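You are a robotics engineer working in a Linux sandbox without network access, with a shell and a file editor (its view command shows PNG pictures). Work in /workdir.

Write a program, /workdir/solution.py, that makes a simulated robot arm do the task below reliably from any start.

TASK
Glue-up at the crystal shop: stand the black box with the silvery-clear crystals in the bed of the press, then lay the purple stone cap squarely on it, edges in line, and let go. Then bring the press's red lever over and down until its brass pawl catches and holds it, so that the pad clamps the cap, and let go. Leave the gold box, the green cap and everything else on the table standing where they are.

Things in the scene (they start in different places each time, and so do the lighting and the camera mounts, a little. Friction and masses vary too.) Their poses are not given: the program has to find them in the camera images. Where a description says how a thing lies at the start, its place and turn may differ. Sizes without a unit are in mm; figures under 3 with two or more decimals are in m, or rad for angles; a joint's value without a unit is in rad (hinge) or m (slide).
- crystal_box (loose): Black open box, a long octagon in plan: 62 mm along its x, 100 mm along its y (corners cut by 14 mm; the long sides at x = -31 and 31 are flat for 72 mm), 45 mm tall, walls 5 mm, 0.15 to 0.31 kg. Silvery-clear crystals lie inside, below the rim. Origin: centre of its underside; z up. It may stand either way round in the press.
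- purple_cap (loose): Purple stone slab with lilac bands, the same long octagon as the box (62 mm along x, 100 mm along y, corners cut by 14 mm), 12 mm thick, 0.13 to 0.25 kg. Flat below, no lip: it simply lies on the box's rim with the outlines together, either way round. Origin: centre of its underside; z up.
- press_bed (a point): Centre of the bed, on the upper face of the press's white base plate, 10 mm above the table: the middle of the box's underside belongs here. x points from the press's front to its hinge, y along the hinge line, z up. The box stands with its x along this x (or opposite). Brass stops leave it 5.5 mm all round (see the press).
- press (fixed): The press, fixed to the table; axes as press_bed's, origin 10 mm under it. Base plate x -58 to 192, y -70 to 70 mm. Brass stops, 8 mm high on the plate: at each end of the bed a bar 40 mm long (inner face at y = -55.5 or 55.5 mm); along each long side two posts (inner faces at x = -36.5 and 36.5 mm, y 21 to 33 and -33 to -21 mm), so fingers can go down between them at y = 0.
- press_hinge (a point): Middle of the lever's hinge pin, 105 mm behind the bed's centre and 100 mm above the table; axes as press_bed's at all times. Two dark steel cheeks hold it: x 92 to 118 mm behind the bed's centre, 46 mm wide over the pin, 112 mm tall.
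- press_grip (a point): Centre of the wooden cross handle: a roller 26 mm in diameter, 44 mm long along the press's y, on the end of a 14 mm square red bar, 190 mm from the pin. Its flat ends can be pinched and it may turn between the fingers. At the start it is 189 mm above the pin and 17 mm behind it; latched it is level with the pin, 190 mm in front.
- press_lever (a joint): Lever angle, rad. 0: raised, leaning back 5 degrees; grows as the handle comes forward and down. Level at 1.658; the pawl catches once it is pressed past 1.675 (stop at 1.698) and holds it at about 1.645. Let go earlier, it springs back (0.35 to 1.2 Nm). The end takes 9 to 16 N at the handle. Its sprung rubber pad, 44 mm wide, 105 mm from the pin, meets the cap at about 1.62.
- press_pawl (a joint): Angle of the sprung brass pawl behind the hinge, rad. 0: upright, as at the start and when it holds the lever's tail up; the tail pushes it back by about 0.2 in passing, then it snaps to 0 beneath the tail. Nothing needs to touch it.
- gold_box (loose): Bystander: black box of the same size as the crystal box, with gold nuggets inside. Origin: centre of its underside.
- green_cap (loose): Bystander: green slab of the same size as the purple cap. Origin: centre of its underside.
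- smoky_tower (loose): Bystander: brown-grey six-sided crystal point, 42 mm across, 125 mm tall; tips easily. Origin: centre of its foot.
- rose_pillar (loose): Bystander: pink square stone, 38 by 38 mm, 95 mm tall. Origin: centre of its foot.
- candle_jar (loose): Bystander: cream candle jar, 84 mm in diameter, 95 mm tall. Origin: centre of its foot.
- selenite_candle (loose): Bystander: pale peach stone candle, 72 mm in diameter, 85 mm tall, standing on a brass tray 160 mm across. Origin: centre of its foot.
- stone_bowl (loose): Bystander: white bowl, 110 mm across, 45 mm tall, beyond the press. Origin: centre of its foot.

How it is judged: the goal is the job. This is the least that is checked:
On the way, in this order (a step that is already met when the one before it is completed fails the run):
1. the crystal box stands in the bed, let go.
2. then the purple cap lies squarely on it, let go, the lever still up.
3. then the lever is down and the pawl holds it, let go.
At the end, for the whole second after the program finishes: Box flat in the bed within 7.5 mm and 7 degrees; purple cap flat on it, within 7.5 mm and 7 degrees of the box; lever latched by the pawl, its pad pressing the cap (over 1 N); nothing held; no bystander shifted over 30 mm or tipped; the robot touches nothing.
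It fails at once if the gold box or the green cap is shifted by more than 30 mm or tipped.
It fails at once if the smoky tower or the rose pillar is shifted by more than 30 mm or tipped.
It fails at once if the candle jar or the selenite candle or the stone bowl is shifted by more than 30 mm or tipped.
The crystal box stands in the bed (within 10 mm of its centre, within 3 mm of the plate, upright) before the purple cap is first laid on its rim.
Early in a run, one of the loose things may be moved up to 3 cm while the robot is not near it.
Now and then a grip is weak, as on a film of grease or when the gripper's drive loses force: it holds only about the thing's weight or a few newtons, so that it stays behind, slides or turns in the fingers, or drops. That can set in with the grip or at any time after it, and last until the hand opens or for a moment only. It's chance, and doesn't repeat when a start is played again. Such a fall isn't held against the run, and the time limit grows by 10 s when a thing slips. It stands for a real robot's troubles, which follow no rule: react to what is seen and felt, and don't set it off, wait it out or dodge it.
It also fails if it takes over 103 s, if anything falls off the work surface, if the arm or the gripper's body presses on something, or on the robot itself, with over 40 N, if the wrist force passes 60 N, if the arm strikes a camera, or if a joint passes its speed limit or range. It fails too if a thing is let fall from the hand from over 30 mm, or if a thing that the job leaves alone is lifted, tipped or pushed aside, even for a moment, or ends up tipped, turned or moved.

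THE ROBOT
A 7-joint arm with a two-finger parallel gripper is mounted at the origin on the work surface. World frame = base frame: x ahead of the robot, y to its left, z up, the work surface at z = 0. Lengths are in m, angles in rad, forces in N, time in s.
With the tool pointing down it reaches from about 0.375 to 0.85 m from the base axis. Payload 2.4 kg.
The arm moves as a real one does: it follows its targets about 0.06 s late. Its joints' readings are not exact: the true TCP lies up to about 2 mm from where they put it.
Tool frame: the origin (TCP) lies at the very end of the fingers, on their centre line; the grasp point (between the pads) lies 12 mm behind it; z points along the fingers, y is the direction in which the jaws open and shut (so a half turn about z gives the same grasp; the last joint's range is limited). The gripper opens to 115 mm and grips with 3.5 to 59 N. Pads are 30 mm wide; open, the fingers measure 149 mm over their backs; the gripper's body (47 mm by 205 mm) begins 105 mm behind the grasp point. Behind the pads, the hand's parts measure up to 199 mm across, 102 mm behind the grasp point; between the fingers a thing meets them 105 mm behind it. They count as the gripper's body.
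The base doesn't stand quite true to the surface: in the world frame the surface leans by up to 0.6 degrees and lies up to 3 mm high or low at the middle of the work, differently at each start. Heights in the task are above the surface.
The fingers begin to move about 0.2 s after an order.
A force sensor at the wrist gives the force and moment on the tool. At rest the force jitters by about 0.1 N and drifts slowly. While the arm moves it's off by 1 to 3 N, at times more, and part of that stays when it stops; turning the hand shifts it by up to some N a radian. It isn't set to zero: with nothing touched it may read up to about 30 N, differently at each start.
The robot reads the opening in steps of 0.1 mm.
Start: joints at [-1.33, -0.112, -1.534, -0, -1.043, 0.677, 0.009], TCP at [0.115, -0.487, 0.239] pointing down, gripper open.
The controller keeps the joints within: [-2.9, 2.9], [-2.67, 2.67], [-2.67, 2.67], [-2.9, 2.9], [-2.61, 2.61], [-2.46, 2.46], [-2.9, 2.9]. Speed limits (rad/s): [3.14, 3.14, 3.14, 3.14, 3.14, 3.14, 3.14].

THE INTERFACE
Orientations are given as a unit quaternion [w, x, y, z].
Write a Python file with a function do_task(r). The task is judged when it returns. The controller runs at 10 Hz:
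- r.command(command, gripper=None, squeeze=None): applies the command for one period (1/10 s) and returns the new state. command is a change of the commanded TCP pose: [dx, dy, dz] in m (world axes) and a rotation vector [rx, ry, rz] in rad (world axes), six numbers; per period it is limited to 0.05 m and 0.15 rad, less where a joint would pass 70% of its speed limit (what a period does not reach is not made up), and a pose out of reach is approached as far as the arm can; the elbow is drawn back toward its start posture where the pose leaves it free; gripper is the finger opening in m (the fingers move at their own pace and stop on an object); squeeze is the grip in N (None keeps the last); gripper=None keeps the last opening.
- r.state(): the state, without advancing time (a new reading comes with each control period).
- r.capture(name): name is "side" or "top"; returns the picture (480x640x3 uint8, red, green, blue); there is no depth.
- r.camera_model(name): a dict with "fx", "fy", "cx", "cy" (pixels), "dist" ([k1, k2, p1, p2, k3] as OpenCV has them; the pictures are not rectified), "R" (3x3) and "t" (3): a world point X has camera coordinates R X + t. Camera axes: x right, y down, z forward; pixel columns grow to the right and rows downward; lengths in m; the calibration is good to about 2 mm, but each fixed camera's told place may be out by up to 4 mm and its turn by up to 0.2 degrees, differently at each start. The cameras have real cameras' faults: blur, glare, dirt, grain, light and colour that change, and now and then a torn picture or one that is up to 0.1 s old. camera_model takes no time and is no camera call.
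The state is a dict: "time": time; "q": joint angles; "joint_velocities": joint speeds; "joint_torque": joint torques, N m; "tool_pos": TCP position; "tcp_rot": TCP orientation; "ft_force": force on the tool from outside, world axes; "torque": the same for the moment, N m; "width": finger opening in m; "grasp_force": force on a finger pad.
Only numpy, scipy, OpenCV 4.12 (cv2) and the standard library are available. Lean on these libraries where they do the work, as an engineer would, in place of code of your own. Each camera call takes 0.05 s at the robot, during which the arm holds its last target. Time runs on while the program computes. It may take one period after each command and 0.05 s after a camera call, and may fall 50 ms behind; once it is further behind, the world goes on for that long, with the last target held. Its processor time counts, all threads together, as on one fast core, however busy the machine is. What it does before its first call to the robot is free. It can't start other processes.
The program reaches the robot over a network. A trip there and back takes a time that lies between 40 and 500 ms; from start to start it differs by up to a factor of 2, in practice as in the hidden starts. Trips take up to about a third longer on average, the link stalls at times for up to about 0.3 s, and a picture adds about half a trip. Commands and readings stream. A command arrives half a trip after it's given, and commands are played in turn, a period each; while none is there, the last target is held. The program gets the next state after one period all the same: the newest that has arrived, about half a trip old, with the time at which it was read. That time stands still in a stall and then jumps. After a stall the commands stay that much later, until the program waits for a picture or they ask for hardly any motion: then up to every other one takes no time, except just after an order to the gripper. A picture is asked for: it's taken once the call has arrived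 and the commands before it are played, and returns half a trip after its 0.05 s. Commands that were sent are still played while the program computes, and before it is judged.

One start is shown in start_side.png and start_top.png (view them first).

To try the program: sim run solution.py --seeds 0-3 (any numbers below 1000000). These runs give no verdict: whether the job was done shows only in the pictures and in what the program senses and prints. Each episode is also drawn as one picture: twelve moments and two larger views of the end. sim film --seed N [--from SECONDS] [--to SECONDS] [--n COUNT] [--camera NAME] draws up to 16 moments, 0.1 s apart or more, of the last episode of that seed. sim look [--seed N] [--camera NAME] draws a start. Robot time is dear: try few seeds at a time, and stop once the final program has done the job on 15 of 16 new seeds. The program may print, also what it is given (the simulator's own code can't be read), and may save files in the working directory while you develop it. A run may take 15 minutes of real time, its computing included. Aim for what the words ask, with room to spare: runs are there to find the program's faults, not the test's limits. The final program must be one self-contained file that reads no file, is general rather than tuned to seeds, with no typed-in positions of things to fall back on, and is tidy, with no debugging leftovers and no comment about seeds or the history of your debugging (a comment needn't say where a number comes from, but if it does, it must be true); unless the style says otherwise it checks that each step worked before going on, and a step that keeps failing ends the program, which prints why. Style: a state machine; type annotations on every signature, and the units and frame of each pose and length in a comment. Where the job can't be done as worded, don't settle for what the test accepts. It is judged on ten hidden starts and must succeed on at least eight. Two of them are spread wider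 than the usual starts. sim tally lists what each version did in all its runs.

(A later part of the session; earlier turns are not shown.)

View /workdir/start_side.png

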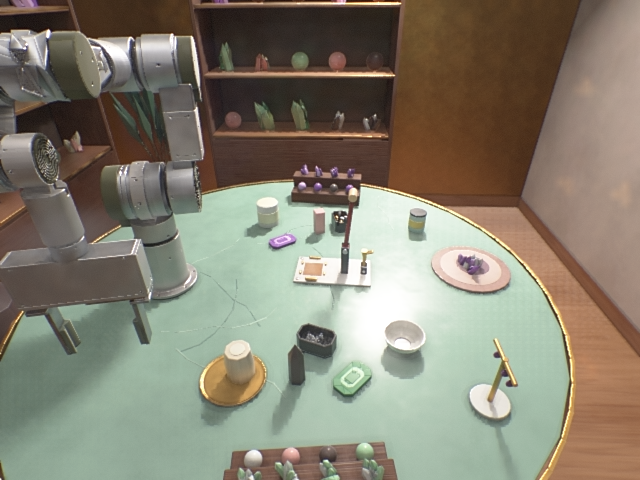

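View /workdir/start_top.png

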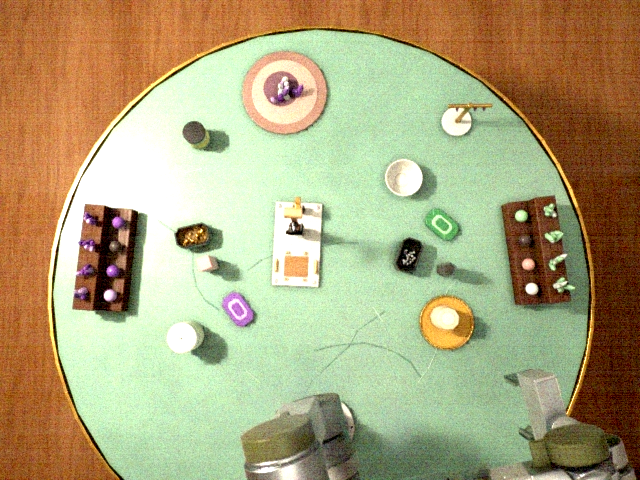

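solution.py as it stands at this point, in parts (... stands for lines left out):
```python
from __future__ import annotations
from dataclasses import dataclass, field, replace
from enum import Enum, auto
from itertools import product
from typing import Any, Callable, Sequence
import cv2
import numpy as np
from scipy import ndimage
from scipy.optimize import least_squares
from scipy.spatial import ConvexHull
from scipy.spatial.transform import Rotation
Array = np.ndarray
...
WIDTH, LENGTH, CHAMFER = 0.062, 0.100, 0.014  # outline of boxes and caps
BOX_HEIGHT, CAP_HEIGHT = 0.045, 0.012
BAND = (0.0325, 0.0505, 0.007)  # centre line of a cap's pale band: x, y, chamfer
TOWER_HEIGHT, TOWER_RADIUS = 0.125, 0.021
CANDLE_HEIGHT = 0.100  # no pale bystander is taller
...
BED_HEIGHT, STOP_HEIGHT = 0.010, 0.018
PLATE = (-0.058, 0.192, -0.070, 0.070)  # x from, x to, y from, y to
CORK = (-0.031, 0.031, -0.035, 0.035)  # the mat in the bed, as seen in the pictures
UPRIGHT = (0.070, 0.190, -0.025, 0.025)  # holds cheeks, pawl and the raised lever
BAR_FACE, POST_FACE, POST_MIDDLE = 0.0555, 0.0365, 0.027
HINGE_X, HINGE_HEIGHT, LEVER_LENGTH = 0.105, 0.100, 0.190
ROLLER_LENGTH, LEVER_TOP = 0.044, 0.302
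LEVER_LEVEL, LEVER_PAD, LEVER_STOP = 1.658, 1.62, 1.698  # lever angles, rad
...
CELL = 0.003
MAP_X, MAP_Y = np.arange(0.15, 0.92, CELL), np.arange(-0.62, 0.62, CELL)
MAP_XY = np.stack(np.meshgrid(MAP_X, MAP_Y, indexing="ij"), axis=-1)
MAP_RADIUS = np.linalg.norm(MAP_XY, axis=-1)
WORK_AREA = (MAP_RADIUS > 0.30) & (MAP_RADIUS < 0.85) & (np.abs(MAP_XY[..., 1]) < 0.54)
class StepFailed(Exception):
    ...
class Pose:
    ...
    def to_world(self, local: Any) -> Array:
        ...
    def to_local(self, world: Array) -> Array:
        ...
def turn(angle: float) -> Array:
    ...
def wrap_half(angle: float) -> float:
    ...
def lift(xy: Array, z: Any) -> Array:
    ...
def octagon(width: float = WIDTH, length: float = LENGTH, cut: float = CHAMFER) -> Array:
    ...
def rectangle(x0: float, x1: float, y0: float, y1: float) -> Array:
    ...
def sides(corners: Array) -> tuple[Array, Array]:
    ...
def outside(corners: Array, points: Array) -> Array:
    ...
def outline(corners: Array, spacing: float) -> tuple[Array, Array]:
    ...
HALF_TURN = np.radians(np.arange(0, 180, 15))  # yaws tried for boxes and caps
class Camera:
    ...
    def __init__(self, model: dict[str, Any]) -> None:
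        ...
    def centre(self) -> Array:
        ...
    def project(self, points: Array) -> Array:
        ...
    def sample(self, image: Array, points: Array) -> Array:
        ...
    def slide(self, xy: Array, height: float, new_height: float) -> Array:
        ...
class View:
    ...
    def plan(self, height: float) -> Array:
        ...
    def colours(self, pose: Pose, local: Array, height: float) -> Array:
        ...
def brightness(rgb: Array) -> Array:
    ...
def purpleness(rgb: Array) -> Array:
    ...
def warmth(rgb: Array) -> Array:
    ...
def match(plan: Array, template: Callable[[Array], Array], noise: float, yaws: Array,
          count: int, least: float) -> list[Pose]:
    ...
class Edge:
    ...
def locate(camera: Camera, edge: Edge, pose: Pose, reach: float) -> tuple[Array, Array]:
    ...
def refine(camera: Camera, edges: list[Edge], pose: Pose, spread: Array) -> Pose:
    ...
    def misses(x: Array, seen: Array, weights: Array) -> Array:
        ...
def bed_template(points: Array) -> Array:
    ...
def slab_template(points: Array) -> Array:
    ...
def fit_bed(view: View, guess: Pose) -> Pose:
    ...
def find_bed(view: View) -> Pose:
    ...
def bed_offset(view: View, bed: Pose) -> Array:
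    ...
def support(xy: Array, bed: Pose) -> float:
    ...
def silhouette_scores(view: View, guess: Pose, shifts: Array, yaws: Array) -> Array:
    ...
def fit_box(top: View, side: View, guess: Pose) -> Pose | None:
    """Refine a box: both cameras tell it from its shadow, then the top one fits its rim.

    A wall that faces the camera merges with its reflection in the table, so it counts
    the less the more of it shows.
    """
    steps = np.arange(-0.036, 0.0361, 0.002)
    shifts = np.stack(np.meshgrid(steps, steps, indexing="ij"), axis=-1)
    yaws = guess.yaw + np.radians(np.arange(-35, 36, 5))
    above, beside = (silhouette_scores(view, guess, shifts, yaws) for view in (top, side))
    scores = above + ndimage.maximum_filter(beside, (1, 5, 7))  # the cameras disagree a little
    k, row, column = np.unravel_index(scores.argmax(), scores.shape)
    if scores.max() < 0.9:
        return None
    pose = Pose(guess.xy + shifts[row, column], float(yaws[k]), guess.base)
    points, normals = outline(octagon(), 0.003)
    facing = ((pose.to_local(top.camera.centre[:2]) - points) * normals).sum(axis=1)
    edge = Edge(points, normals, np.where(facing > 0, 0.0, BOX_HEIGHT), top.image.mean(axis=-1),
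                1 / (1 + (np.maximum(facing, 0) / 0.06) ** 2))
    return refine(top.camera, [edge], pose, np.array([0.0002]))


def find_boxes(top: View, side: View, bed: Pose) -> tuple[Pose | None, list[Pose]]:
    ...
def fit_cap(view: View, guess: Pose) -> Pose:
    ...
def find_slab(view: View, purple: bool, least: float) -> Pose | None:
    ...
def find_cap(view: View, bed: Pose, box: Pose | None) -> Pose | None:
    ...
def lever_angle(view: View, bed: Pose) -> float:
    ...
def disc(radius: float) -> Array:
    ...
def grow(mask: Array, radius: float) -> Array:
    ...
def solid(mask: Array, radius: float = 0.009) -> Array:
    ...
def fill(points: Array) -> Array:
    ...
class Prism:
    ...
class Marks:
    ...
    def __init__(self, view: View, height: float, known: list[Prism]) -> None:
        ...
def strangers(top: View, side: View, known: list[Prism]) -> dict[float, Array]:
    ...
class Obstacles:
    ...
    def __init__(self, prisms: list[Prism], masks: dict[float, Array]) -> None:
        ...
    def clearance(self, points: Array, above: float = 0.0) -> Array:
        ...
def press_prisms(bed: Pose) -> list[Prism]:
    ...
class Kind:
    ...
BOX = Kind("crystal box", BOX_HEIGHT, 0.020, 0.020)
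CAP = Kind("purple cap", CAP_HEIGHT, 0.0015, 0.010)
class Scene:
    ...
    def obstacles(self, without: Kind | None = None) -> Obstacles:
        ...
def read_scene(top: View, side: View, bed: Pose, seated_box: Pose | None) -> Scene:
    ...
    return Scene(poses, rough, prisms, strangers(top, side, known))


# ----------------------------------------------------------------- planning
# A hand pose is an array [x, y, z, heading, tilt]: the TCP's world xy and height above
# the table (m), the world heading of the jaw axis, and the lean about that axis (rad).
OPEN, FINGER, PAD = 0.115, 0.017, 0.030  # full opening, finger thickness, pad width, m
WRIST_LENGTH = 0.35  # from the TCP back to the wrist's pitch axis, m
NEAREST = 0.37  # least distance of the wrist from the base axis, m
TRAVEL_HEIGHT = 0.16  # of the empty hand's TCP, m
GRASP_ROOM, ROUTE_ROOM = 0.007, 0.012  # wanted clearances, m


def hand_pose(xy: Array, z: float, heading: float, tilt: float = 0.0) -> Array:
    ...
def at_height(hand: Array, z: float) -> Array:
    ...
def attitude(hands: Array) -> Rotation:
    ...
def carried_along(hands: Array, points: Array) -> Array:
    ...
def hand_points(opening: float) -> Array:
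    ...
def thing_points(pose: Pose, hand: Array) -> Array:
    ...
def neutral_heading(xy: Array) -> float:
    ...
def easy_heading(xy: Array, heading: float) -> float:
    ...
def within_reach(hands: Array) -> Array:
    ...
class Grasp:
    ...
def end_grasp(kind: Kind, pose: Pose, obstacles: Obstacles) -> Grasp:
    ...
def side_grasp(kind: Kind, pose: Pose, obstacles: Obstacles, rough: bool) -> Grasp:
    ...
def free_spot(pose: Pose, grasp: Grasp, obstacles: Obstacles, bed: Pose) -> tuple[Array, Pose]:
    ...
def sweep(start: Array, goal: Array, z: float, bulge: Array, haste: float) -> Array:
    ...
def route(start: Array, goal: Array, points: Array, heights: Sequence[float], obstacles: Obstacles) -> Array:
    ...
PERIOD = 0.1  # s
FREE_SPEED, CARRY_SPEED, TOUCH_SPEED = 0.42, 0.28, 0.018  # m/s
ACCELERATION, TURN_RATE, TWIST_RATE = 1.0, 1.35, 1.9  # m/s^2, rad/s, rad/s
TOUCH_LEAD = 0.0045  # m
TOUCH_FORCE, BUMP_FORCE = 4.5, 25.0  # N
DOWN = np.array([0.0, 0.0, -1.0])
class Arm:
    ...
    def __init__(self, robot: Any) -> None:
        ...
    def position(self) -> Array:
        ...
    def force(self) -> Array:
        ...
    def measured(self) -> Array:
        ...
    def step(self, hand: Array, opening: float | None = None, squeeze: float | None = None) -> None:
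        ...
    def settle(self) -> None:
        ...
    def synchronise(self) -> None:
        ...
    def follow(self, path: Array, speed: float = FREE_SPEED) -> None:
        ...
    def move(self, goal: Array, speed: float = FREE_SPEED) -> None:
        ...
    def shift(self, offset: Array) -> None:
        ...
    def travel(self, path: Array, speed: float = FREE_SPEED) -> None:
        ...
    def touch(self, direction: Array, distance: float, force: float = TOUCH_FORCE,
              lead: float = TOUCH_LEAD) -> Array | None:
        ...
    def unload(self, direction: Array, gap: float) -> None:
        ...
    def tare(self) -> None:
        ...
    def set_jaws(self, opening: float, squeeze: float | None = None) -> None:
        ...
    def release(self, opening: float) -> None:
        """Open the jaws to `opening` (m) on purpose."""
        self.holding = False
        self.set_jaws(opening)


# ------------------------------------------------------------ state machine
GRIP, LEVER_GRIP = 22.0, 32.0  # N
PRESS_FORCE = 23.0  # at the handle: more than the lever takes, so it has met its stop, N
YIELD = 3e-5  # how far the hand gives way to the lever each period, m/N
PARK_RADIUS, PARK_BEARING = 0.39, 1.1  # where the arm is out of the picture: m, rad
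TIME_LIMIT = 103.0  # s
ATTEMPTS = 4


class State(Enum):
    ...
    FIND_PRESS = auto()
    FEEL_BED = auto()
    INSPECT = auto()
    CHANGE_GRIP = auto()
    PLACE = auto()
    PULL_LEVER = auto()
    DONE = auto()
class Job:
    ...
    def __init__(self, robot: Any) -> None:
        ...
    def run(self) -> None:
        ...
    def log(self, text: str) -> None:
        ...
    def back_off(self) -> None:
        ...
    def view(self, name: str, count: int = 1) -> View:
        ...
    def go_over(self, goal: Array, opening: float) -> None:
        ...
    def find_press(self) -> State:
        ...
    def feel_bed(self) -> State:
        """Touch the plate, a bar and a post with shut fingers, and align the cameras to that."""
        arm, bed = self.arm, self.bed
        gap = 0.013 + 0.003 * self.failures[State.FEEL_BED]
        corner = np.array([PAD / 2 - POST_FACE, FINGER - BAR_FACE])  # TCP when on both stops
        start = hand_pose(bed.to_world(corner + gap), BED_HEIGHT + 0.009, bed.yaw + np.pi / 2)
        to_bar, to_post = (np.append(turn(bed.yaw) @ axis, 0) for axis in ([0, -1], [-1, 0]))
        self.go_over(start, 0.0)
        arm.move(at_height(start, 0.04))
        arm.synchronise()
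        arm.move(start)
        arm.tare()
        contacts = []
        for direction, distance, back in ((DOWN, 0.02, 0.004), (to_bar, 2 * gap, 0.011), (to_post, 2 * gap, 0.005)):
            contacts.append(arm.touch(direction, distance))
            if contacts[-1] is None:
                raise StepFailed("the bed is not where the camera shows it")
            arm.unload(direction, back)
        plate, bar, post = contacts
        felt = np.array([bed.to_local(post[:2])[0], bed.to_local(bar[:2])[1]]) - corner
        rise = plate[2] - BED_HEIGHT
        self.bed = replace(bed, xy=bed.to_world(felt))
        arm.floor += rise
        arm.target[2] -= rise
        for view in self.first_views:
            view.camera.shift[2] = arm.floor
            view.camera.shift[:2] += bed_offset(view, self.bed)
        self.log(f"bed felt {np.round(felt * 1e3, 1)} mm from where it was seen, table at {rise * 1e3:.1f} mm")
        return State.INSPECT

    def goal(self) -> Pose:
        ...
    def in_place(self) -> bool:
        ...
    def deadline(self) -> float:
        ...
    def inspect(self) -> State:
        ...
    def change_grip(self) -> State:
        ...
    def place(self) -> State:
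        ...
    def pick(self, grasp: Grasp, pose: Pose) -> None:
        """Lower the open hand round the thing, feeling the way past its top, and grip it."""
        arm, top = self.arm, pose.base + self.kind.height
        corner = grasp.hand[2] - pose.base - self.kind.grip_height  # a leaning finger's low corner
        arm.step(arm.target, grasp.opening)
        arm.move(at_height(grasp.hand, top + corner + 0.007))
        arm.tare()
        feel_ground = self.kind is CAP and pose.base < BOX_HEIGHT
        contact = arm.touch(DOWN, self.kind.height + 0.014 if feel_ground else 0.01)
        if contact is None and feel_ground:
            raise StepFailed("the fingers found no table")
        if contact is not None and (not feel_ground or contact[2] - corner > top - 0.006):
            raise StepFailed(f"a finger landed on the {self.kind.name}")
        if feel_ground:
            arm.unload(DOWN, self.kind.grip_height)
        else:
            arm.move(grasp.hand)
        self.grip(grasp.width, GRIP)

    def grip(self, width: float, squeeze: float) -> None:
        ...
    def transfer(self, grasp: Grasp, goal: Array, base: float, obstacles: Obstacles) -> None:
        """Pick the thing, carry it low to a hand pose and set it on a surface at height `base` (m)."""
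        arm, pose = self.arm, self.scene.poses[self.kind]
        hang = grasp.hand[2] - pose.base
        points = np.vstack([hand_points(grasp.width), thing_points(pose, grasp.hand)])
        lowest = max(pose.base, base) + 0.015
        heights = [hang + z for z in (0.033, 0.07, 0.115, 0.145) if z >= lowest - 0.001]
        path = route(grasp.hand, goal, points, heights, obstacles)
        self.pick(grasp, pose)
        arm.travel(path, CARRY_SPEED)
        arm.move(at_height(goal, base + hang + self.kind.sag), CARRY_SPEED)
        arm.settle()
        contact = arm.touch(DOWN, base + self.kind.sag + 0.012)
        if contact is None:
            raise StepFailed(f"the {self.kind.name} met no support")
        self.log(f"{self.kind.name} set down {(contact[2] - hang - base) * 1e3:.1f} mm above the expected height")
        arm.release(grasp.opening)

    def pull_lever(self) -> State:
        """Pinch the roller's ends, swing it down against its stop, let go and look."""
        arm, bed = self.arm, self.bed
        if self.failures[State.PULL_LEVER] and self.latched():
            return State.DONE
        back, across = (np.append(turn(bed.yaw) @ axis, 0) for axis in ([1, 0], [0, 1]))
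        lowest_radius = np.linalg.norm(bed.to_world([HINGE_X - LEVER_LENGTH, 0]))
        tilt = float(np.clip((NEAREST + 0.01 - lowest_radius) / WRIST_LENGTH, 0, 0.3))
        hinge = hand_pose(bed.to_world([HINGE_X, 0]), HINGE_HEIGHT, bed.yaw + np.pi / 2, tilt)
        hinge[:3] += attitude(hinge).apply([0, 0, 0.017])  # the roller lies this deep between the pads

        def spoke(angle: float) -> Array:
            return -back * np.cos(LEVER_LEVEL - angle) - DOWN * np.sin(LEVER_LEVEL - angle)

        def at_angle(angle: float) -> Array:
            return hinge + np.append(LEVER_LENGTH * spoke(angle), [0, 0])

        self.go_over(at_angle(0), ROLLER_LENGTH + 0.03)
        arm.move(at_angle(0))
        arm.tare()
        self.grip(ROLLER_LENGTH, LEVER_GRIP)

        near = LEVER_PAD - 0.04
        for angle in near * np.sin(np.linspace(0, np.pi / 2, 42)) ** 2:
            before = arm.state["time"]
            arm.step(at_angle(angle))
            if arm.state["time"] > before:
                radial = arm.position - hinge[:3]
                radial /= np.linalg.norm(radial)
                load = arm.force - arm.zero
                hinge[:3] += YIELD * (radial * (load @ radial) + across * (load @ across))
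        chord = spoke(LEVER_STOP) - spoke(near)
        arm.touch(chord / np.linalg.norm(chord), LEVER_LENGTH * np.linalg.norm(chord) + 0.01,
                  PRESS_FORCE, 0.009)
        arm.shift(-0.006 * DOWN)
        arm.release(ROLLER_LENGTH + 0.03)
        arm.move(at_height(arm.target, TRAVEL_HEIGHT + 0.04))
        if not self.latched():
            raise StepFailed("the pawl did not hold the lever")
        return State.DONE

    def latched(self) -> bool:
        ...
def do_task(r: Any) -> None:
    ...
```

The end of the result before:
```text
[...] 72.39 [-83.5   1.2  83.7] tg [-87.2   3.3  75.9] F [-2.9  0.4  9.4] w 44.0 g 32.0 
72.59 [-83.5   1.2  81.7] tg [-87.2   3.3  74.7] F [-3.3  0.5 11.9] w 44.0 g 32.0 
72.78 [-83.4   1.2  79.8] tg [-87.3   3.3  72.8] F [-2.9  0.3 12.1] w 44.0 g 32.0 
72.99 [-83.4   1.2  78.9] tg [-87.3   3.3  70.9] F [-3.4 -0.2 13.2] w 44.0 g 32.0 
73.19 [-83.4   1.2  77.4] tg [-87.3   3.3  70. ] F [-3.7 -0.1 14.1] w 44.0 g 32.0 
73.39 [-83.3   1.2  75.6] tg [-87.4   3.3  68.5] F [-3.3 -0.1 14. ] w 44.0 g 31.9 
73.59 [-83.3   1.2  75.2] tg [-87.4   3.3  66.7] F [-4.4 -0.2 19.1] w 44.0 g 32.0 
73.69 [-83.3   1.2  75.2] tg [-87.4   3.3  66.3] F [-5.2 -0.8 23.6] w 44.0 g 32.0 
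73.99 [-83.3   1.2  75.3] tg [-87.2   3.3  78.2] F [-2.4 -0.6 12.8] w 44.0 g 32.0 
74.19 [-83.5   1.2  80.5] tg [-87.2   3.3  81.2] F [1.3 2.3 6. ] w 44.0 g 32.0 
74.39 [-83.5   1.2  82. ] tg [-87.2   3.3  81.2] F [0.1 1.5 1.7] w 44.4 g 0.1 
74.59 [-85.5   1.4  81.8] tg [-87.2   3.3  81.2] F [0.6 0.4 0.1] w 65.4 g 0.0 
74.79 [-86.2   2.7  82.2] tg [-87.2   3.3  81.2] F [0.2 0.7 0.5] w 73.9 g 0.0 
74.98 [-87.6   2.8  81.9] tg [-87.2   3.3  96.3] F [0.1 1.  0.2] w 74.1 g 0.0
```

```bash
cd /workdir; cat > inbed.py <<'E'
import pickle,sys,glob
from solution import *
def looks(d):
    cams={k:Camera(m) for k,(m,s) in d['cams'].items()}
    for k in cams: cams[k].shift=d['cams'][k][1]
    P=d['P'];out=[]
    for i in range(len(P)-3):
        if [p[0] for p in P[i:i+4]]==['top']*3+['side']:
            out.append((P[i][1],View(cams['top'],np.median([p[2] for p in P[i:i+3]],0).astype(np.float32)),View(cams['side'],P[i+3][2].astype(np.float32))))
    return out
def tile(v,bed,h,poses,half=.085,n=340):
    s=np.linspace(-half,half,n);G=np.stack(np.meshgrid(s,s,indexing='ij'),-1)
    im=cv2.remap(v.image,v.camera.project(lift(bed.to_world(-G),h)).astype(np.float32),None,cv2.INTER_CUBIC)
    a=(255*np.clip(im/np.percentile(im,98),0,1)**.7).astype(np.uint8)[:,:,::-1].copy()
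    for p in poses:
        if p: 
            for q in (-bed.to_local(p.to_world(outline(octagon(),.008)[0]))[:,::-1]+half)/(2*half)*(n-1): cv2.circle(a,tuple(np.rint(q).astype(int).tolist()),1,(0,0,255),-1)
    return a
if __name__=='__main__':
  rows=[]
  for f in sys.argv[1:]:
    d=pickle.load(open(f,'rb'));bed=Pose(*d['bed'],BED_HEIGHT);seated=None;row=[]
    for t,top,side in looks(d)[2:]:
        cap=find_cap(top,bed,seated)
        if cap and cap.base>.04: row.append(tile(top,bed,.067,[cap]));p=cap
        else:
            p=seated=find_boxes(top,side,bed)[0]; row.append(tile(top,bed,.055,[p]))
        if p: print(f,round(t,1),(bed.to_local(p.xy)*1e3).round(1),round(np.degrees(wrap_half(p.yaw-bed.yaw)),1))
    rows+=row
  while len(rows)%5: rows.append(rows[0]*0)
  cv2.imwrite('pics/z.png',np.vstack([np.hstack(rows[i:i+5]) for i in range(0,len(rows),5)]))
E
python inbed.py logs/219645*
```

View /workdir/pics/z.png

```text
logs/219645_12684.pkl 32.4 [ 2.5 -3.1] -2.6
logs/219645_12684.pkl 46.0 [ 0.8 -3. ] -2.1
logs/219645_12684.pkl 60.1 [ 2.2 -4.2] -2.1
```

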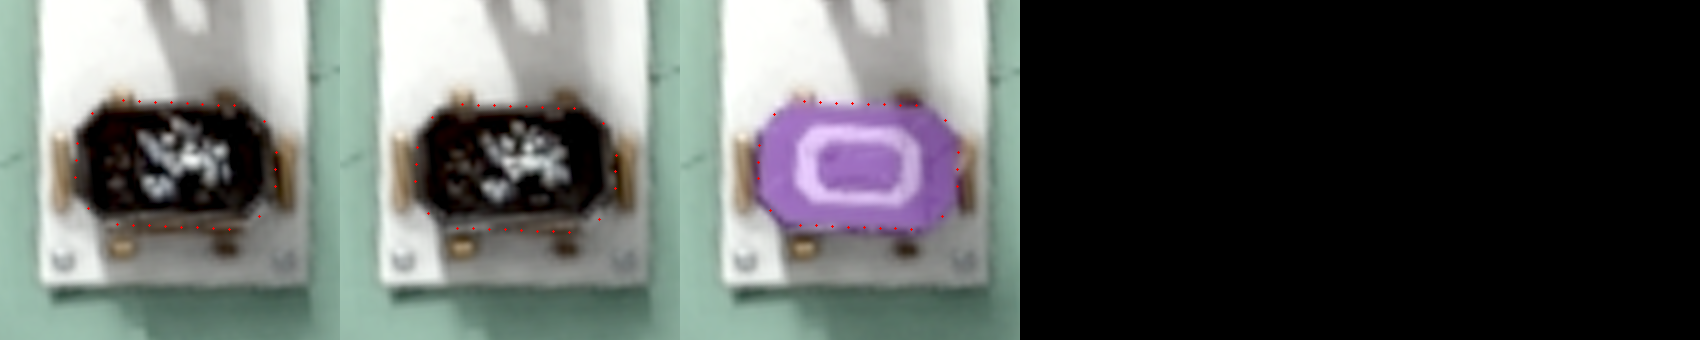

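```bash
cd /workdir; python - <<'E'
s=open('solution.py').read()
s=s.replace('''    edge = Edge(points, normals, np.where(facing > 0, 0.0, BOX_HEIGHT), top.image.mean(axis=-1),
                1 / (1 + (np.maximum(facing, 0) / 0.06) ** 2))
    return refine(top.camera, [edge], pose, np.array([0.0002]))''','''    feature, spread = top.image.mean(axis=-1), 0.0002
    if pose.base > 0:  # on the white plate shadows make the stronger edges: follow the black
        feature, spread = np.log(feature + 15), 0.002
    edge = Edge(points, normals, np.where(facing > 0, 0.0, BOX_HEIGHT), feature,
                1 / (1 + (np.maximum(facing, 0) / 0.06) ** 2))
    return refine(top.camera, [edge], pose, np.array([spread]))''')
s=s.replace("WRIST_LENGTH = 0.35","FINGERTIP = 0.0158  # from the TCP to the back of a shut finger's tip, as measured, m\nWRIST_LENGTH = 0.35").replace("FINGER - BAR_FACE","FINGERTIP - BAR_FACE")
s=s.replace("            arm.move(grasp.hand)\n","            arm.move(grasp.hand, 0.04)\n            arm.settle()\n")
s=s.replace("        arm.release(grasp.opening)\n","        arm.unload(DOWN, 0.0005)\n        arm.release(grasp.opening)\n")
s=s.replace("PRESS_FORCE, 0.009)","PRESS_FORCE, 0.022)").replace("PRESS_FORCE = 23.0","PRESS_FORCE = 22.0")
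s=s.replace("LEVER_LENGTH * np.linalg.norm(chord) + 0.01,","LEVER_LENGTH * np.linalg.norm(chord) + 0.008,")
open('solution.py','w').write(s)
E
python inbed.py logs/219645*; cat solution.py wrap.txt > dev.py; sim run dev.py --seeds 2-5
```

```text
logs/219645_12684.pkl 32.4 [ 0.7 -5.4] -2.3
logs/219645_12684.pkl 46.0 [-0.7 -5.8] -2.2
logs/219645_12684.pkl 60.1 [ 2.2 -4.2] -2.1
seed 2: ran (63.57 s, 2.02 s of it while the program computed)
  peaks (forces smoothed over 0.04 s; joint_speed as a share of its limit): {'wrist_N': 34.05, 'joint_speed': 0.42}
  printed:
      0.0 s  FIND_PRESS
      0.0 s  FEEL_BED
     12.5 s  bed felt [-6.8 -2.1] mm from where it was seen, table at -1.7 mm
     12.5 s  INSPECT
     15.0 s  crystal box: 52 mm of room for a grip by its ends
     15.0 s  PLACE
     27.2 s  crystal box set down -11.6 mm above the expected height
     29.0 s  INSPECT
     31.6 s  crystal box is off by [-0.   1.6] mm, -0.1 degrees
     31.6 s  purple cap: 54 mm of room for a grip by its ends
     31.6 s  PLACE
     44.3 s  purple cap set down 0.2 mm above the expected height
     46.1 s  INSPECT
     48.6 s  crystal box is off by [-0.   1.6] mm, -0.1 degrees
     48.6 s  purple cap is off by [-0.4  0.4] mm, 0.2 degrees
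     48.6 s  PULL_LEVER
     61.7 s  lever seen at 1.65 rad
     61.7 s  done: the cap is clamped on the box
    /workdir/logs/219877_14408.pkl
seed 3: ran (73.62 s, 2.12 s of it while the program computed)
  peaks (forces smoothed over 0.04 s; joint_speed as a share of its limit): {'wrist_N': 36.48, 'joint_speed': 0.43}
  printed:
      0.0 s  FIND_PRESS
      0.0 s  FEEL_BED
     13.8 s  bed felt [-1.6  3.1] mm from where it was seen, table at -3.9 mm
     13.8 s  INSPECT
     16.4 s  crystal box: 25 mm of room for a grip by its ends
     16.4 s  PLACE
     27.7 s  crystal box set down -4.5 mm above the expected height
     29.4 s  INSPECT
     32.1 s  crystal box is off by [ 1.6 -0.7] mm, -2.2 degrees
     32.1 s  purple cap: -15 mm of room for a grip by its ends
     32.1 s  CHANGE_GRIP
     43.6 s  purple cap set down 3.6 mm above the expected height
     47.1 s  PLACE
     54.2 s  purple cap set down 7.3 mm above the expected height
     55.7 s  INSPECT
     58.4 s  crystal box is off by [ 1.6 -0.7] mm, -2.2 degrees
     58.4 s  purple cap is off by [-1.3 -0.3] mm, -0.7 degrees
     58.4 s  PULL_LEVER
     71.6 s  lever seen at 1.70 rad
     71.6 s  done: the cap is clamped on the box
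    /workdir/logs/219904_14406.pkl
seed 4: ran (79.74 s, 2.3 s of it while the program computed)
  peaks (forces smoothed over 0.04 s; joint_speed as a share of its limit): {'wrist_N': 54.86, 'joint_speed': 0.35}
  printed:
      0.0 s  FIND_PRESS
      0.0 s  FEEL_BED
     13.8 s  bed felt [1.4 1.9] mm from where it was seen, table at 1.8 mm
     13.8 s  INSPECT
     16.5 s  crystal box: 9 mm of room for a grip by its ends
     16.5 s  PLACE
     27.5 s  crystal box set down 0.7 mm above the expected height
     29.2 s  INSPECT
     31.9 s  crystal box is off by [1.2 3.7] mm, 5.0 degrees
     31.9 s  crystal box: 12 mm of room for a grip by its ends
     31.9 s  PLACE
     42.7 s  crystal box set down -0.2 mm above the expected height
     44.5 s  INSPECT
     47.2 s  crystal box is off by [0.4 2.5] mm, 4.5 degrees
     47.2 s  purple cap: 39 mm of room for a grip by its ends
     47.2 s  PLACE
     59.0 s  purple cap set down 0.2 mm above the expected height
     60.7 s  INSPECT
     63.3 s  crystal box is off by [0.4 2.5] mm, 4.5 degrees
     63.3 s  purple cap is off by [-0.8 -0.7] mm, -0.5 degrees
     63.3 s  PULL_LEVER
     77.6 s  lever seen at 1.70 rad
     77.6 s  done: the cap is clamped on the box
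    /workdir/logs/219889_14407.pkl
seed 5: ran (74.59 s, 2.04 s of it while the program computed)
  peaks (forces smoothed over 0.04 s; joint_speed as a share of its limit): {'wrist_N': 45.2, 'joint_speed': 0.43}
  printed:
      0.0 s  FIND_PRESS
      0.0 s  FEEL_BED
     13.6 s  bed felt [-0.  -0.4] mm from where it was seen, table at -2.1 mm
     13.6 s  INSPECT
     16.2 s  crystal box: -3 mm of room for a grip by its ends
     16.2 s  CHANGE_GRIP
     27.2 s  crystal box set down 0.7 mm above the expected height
     30.8 s  PLACE
     38.7 s  crystal box set down 1.0 mm above the expected height
     40.6 s  INSPECT
     43.2 s  crystal box is off by [0.2 3.2] mm, 0.8 degrees
     43.2 s  purple cap: 15 mm of room for a grip by its ends
     43.2 s  PLACE
     54.1 s  purple cap set down 0.8 mm above the expected height
     55.9 s  INSPECT
     58.4 s  crystal box is off by [0.2 3.2] mm, 0.8 degrees
     58.4 s  purple cap is off by [0.4 0.4] mm, -0.0 degrees
     58.4 s  PULL_LEVER
     72.5 s  lever seen at 1.65 rad
     72.5 s  done: the cap is clamped on the box
    /workdir/logs/219877_14410.pkl
seed 2 drawn, picture: /workdir/pics/film_26_2.png
seed 3 drawn, picture: /workdir/pics/film_26_3.png
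seed 4 drawn, picture: /workdir/pics/film_26_4.png
seed 5 drawn, picture: /workdir/pics/film_26_5.png
4 run
```

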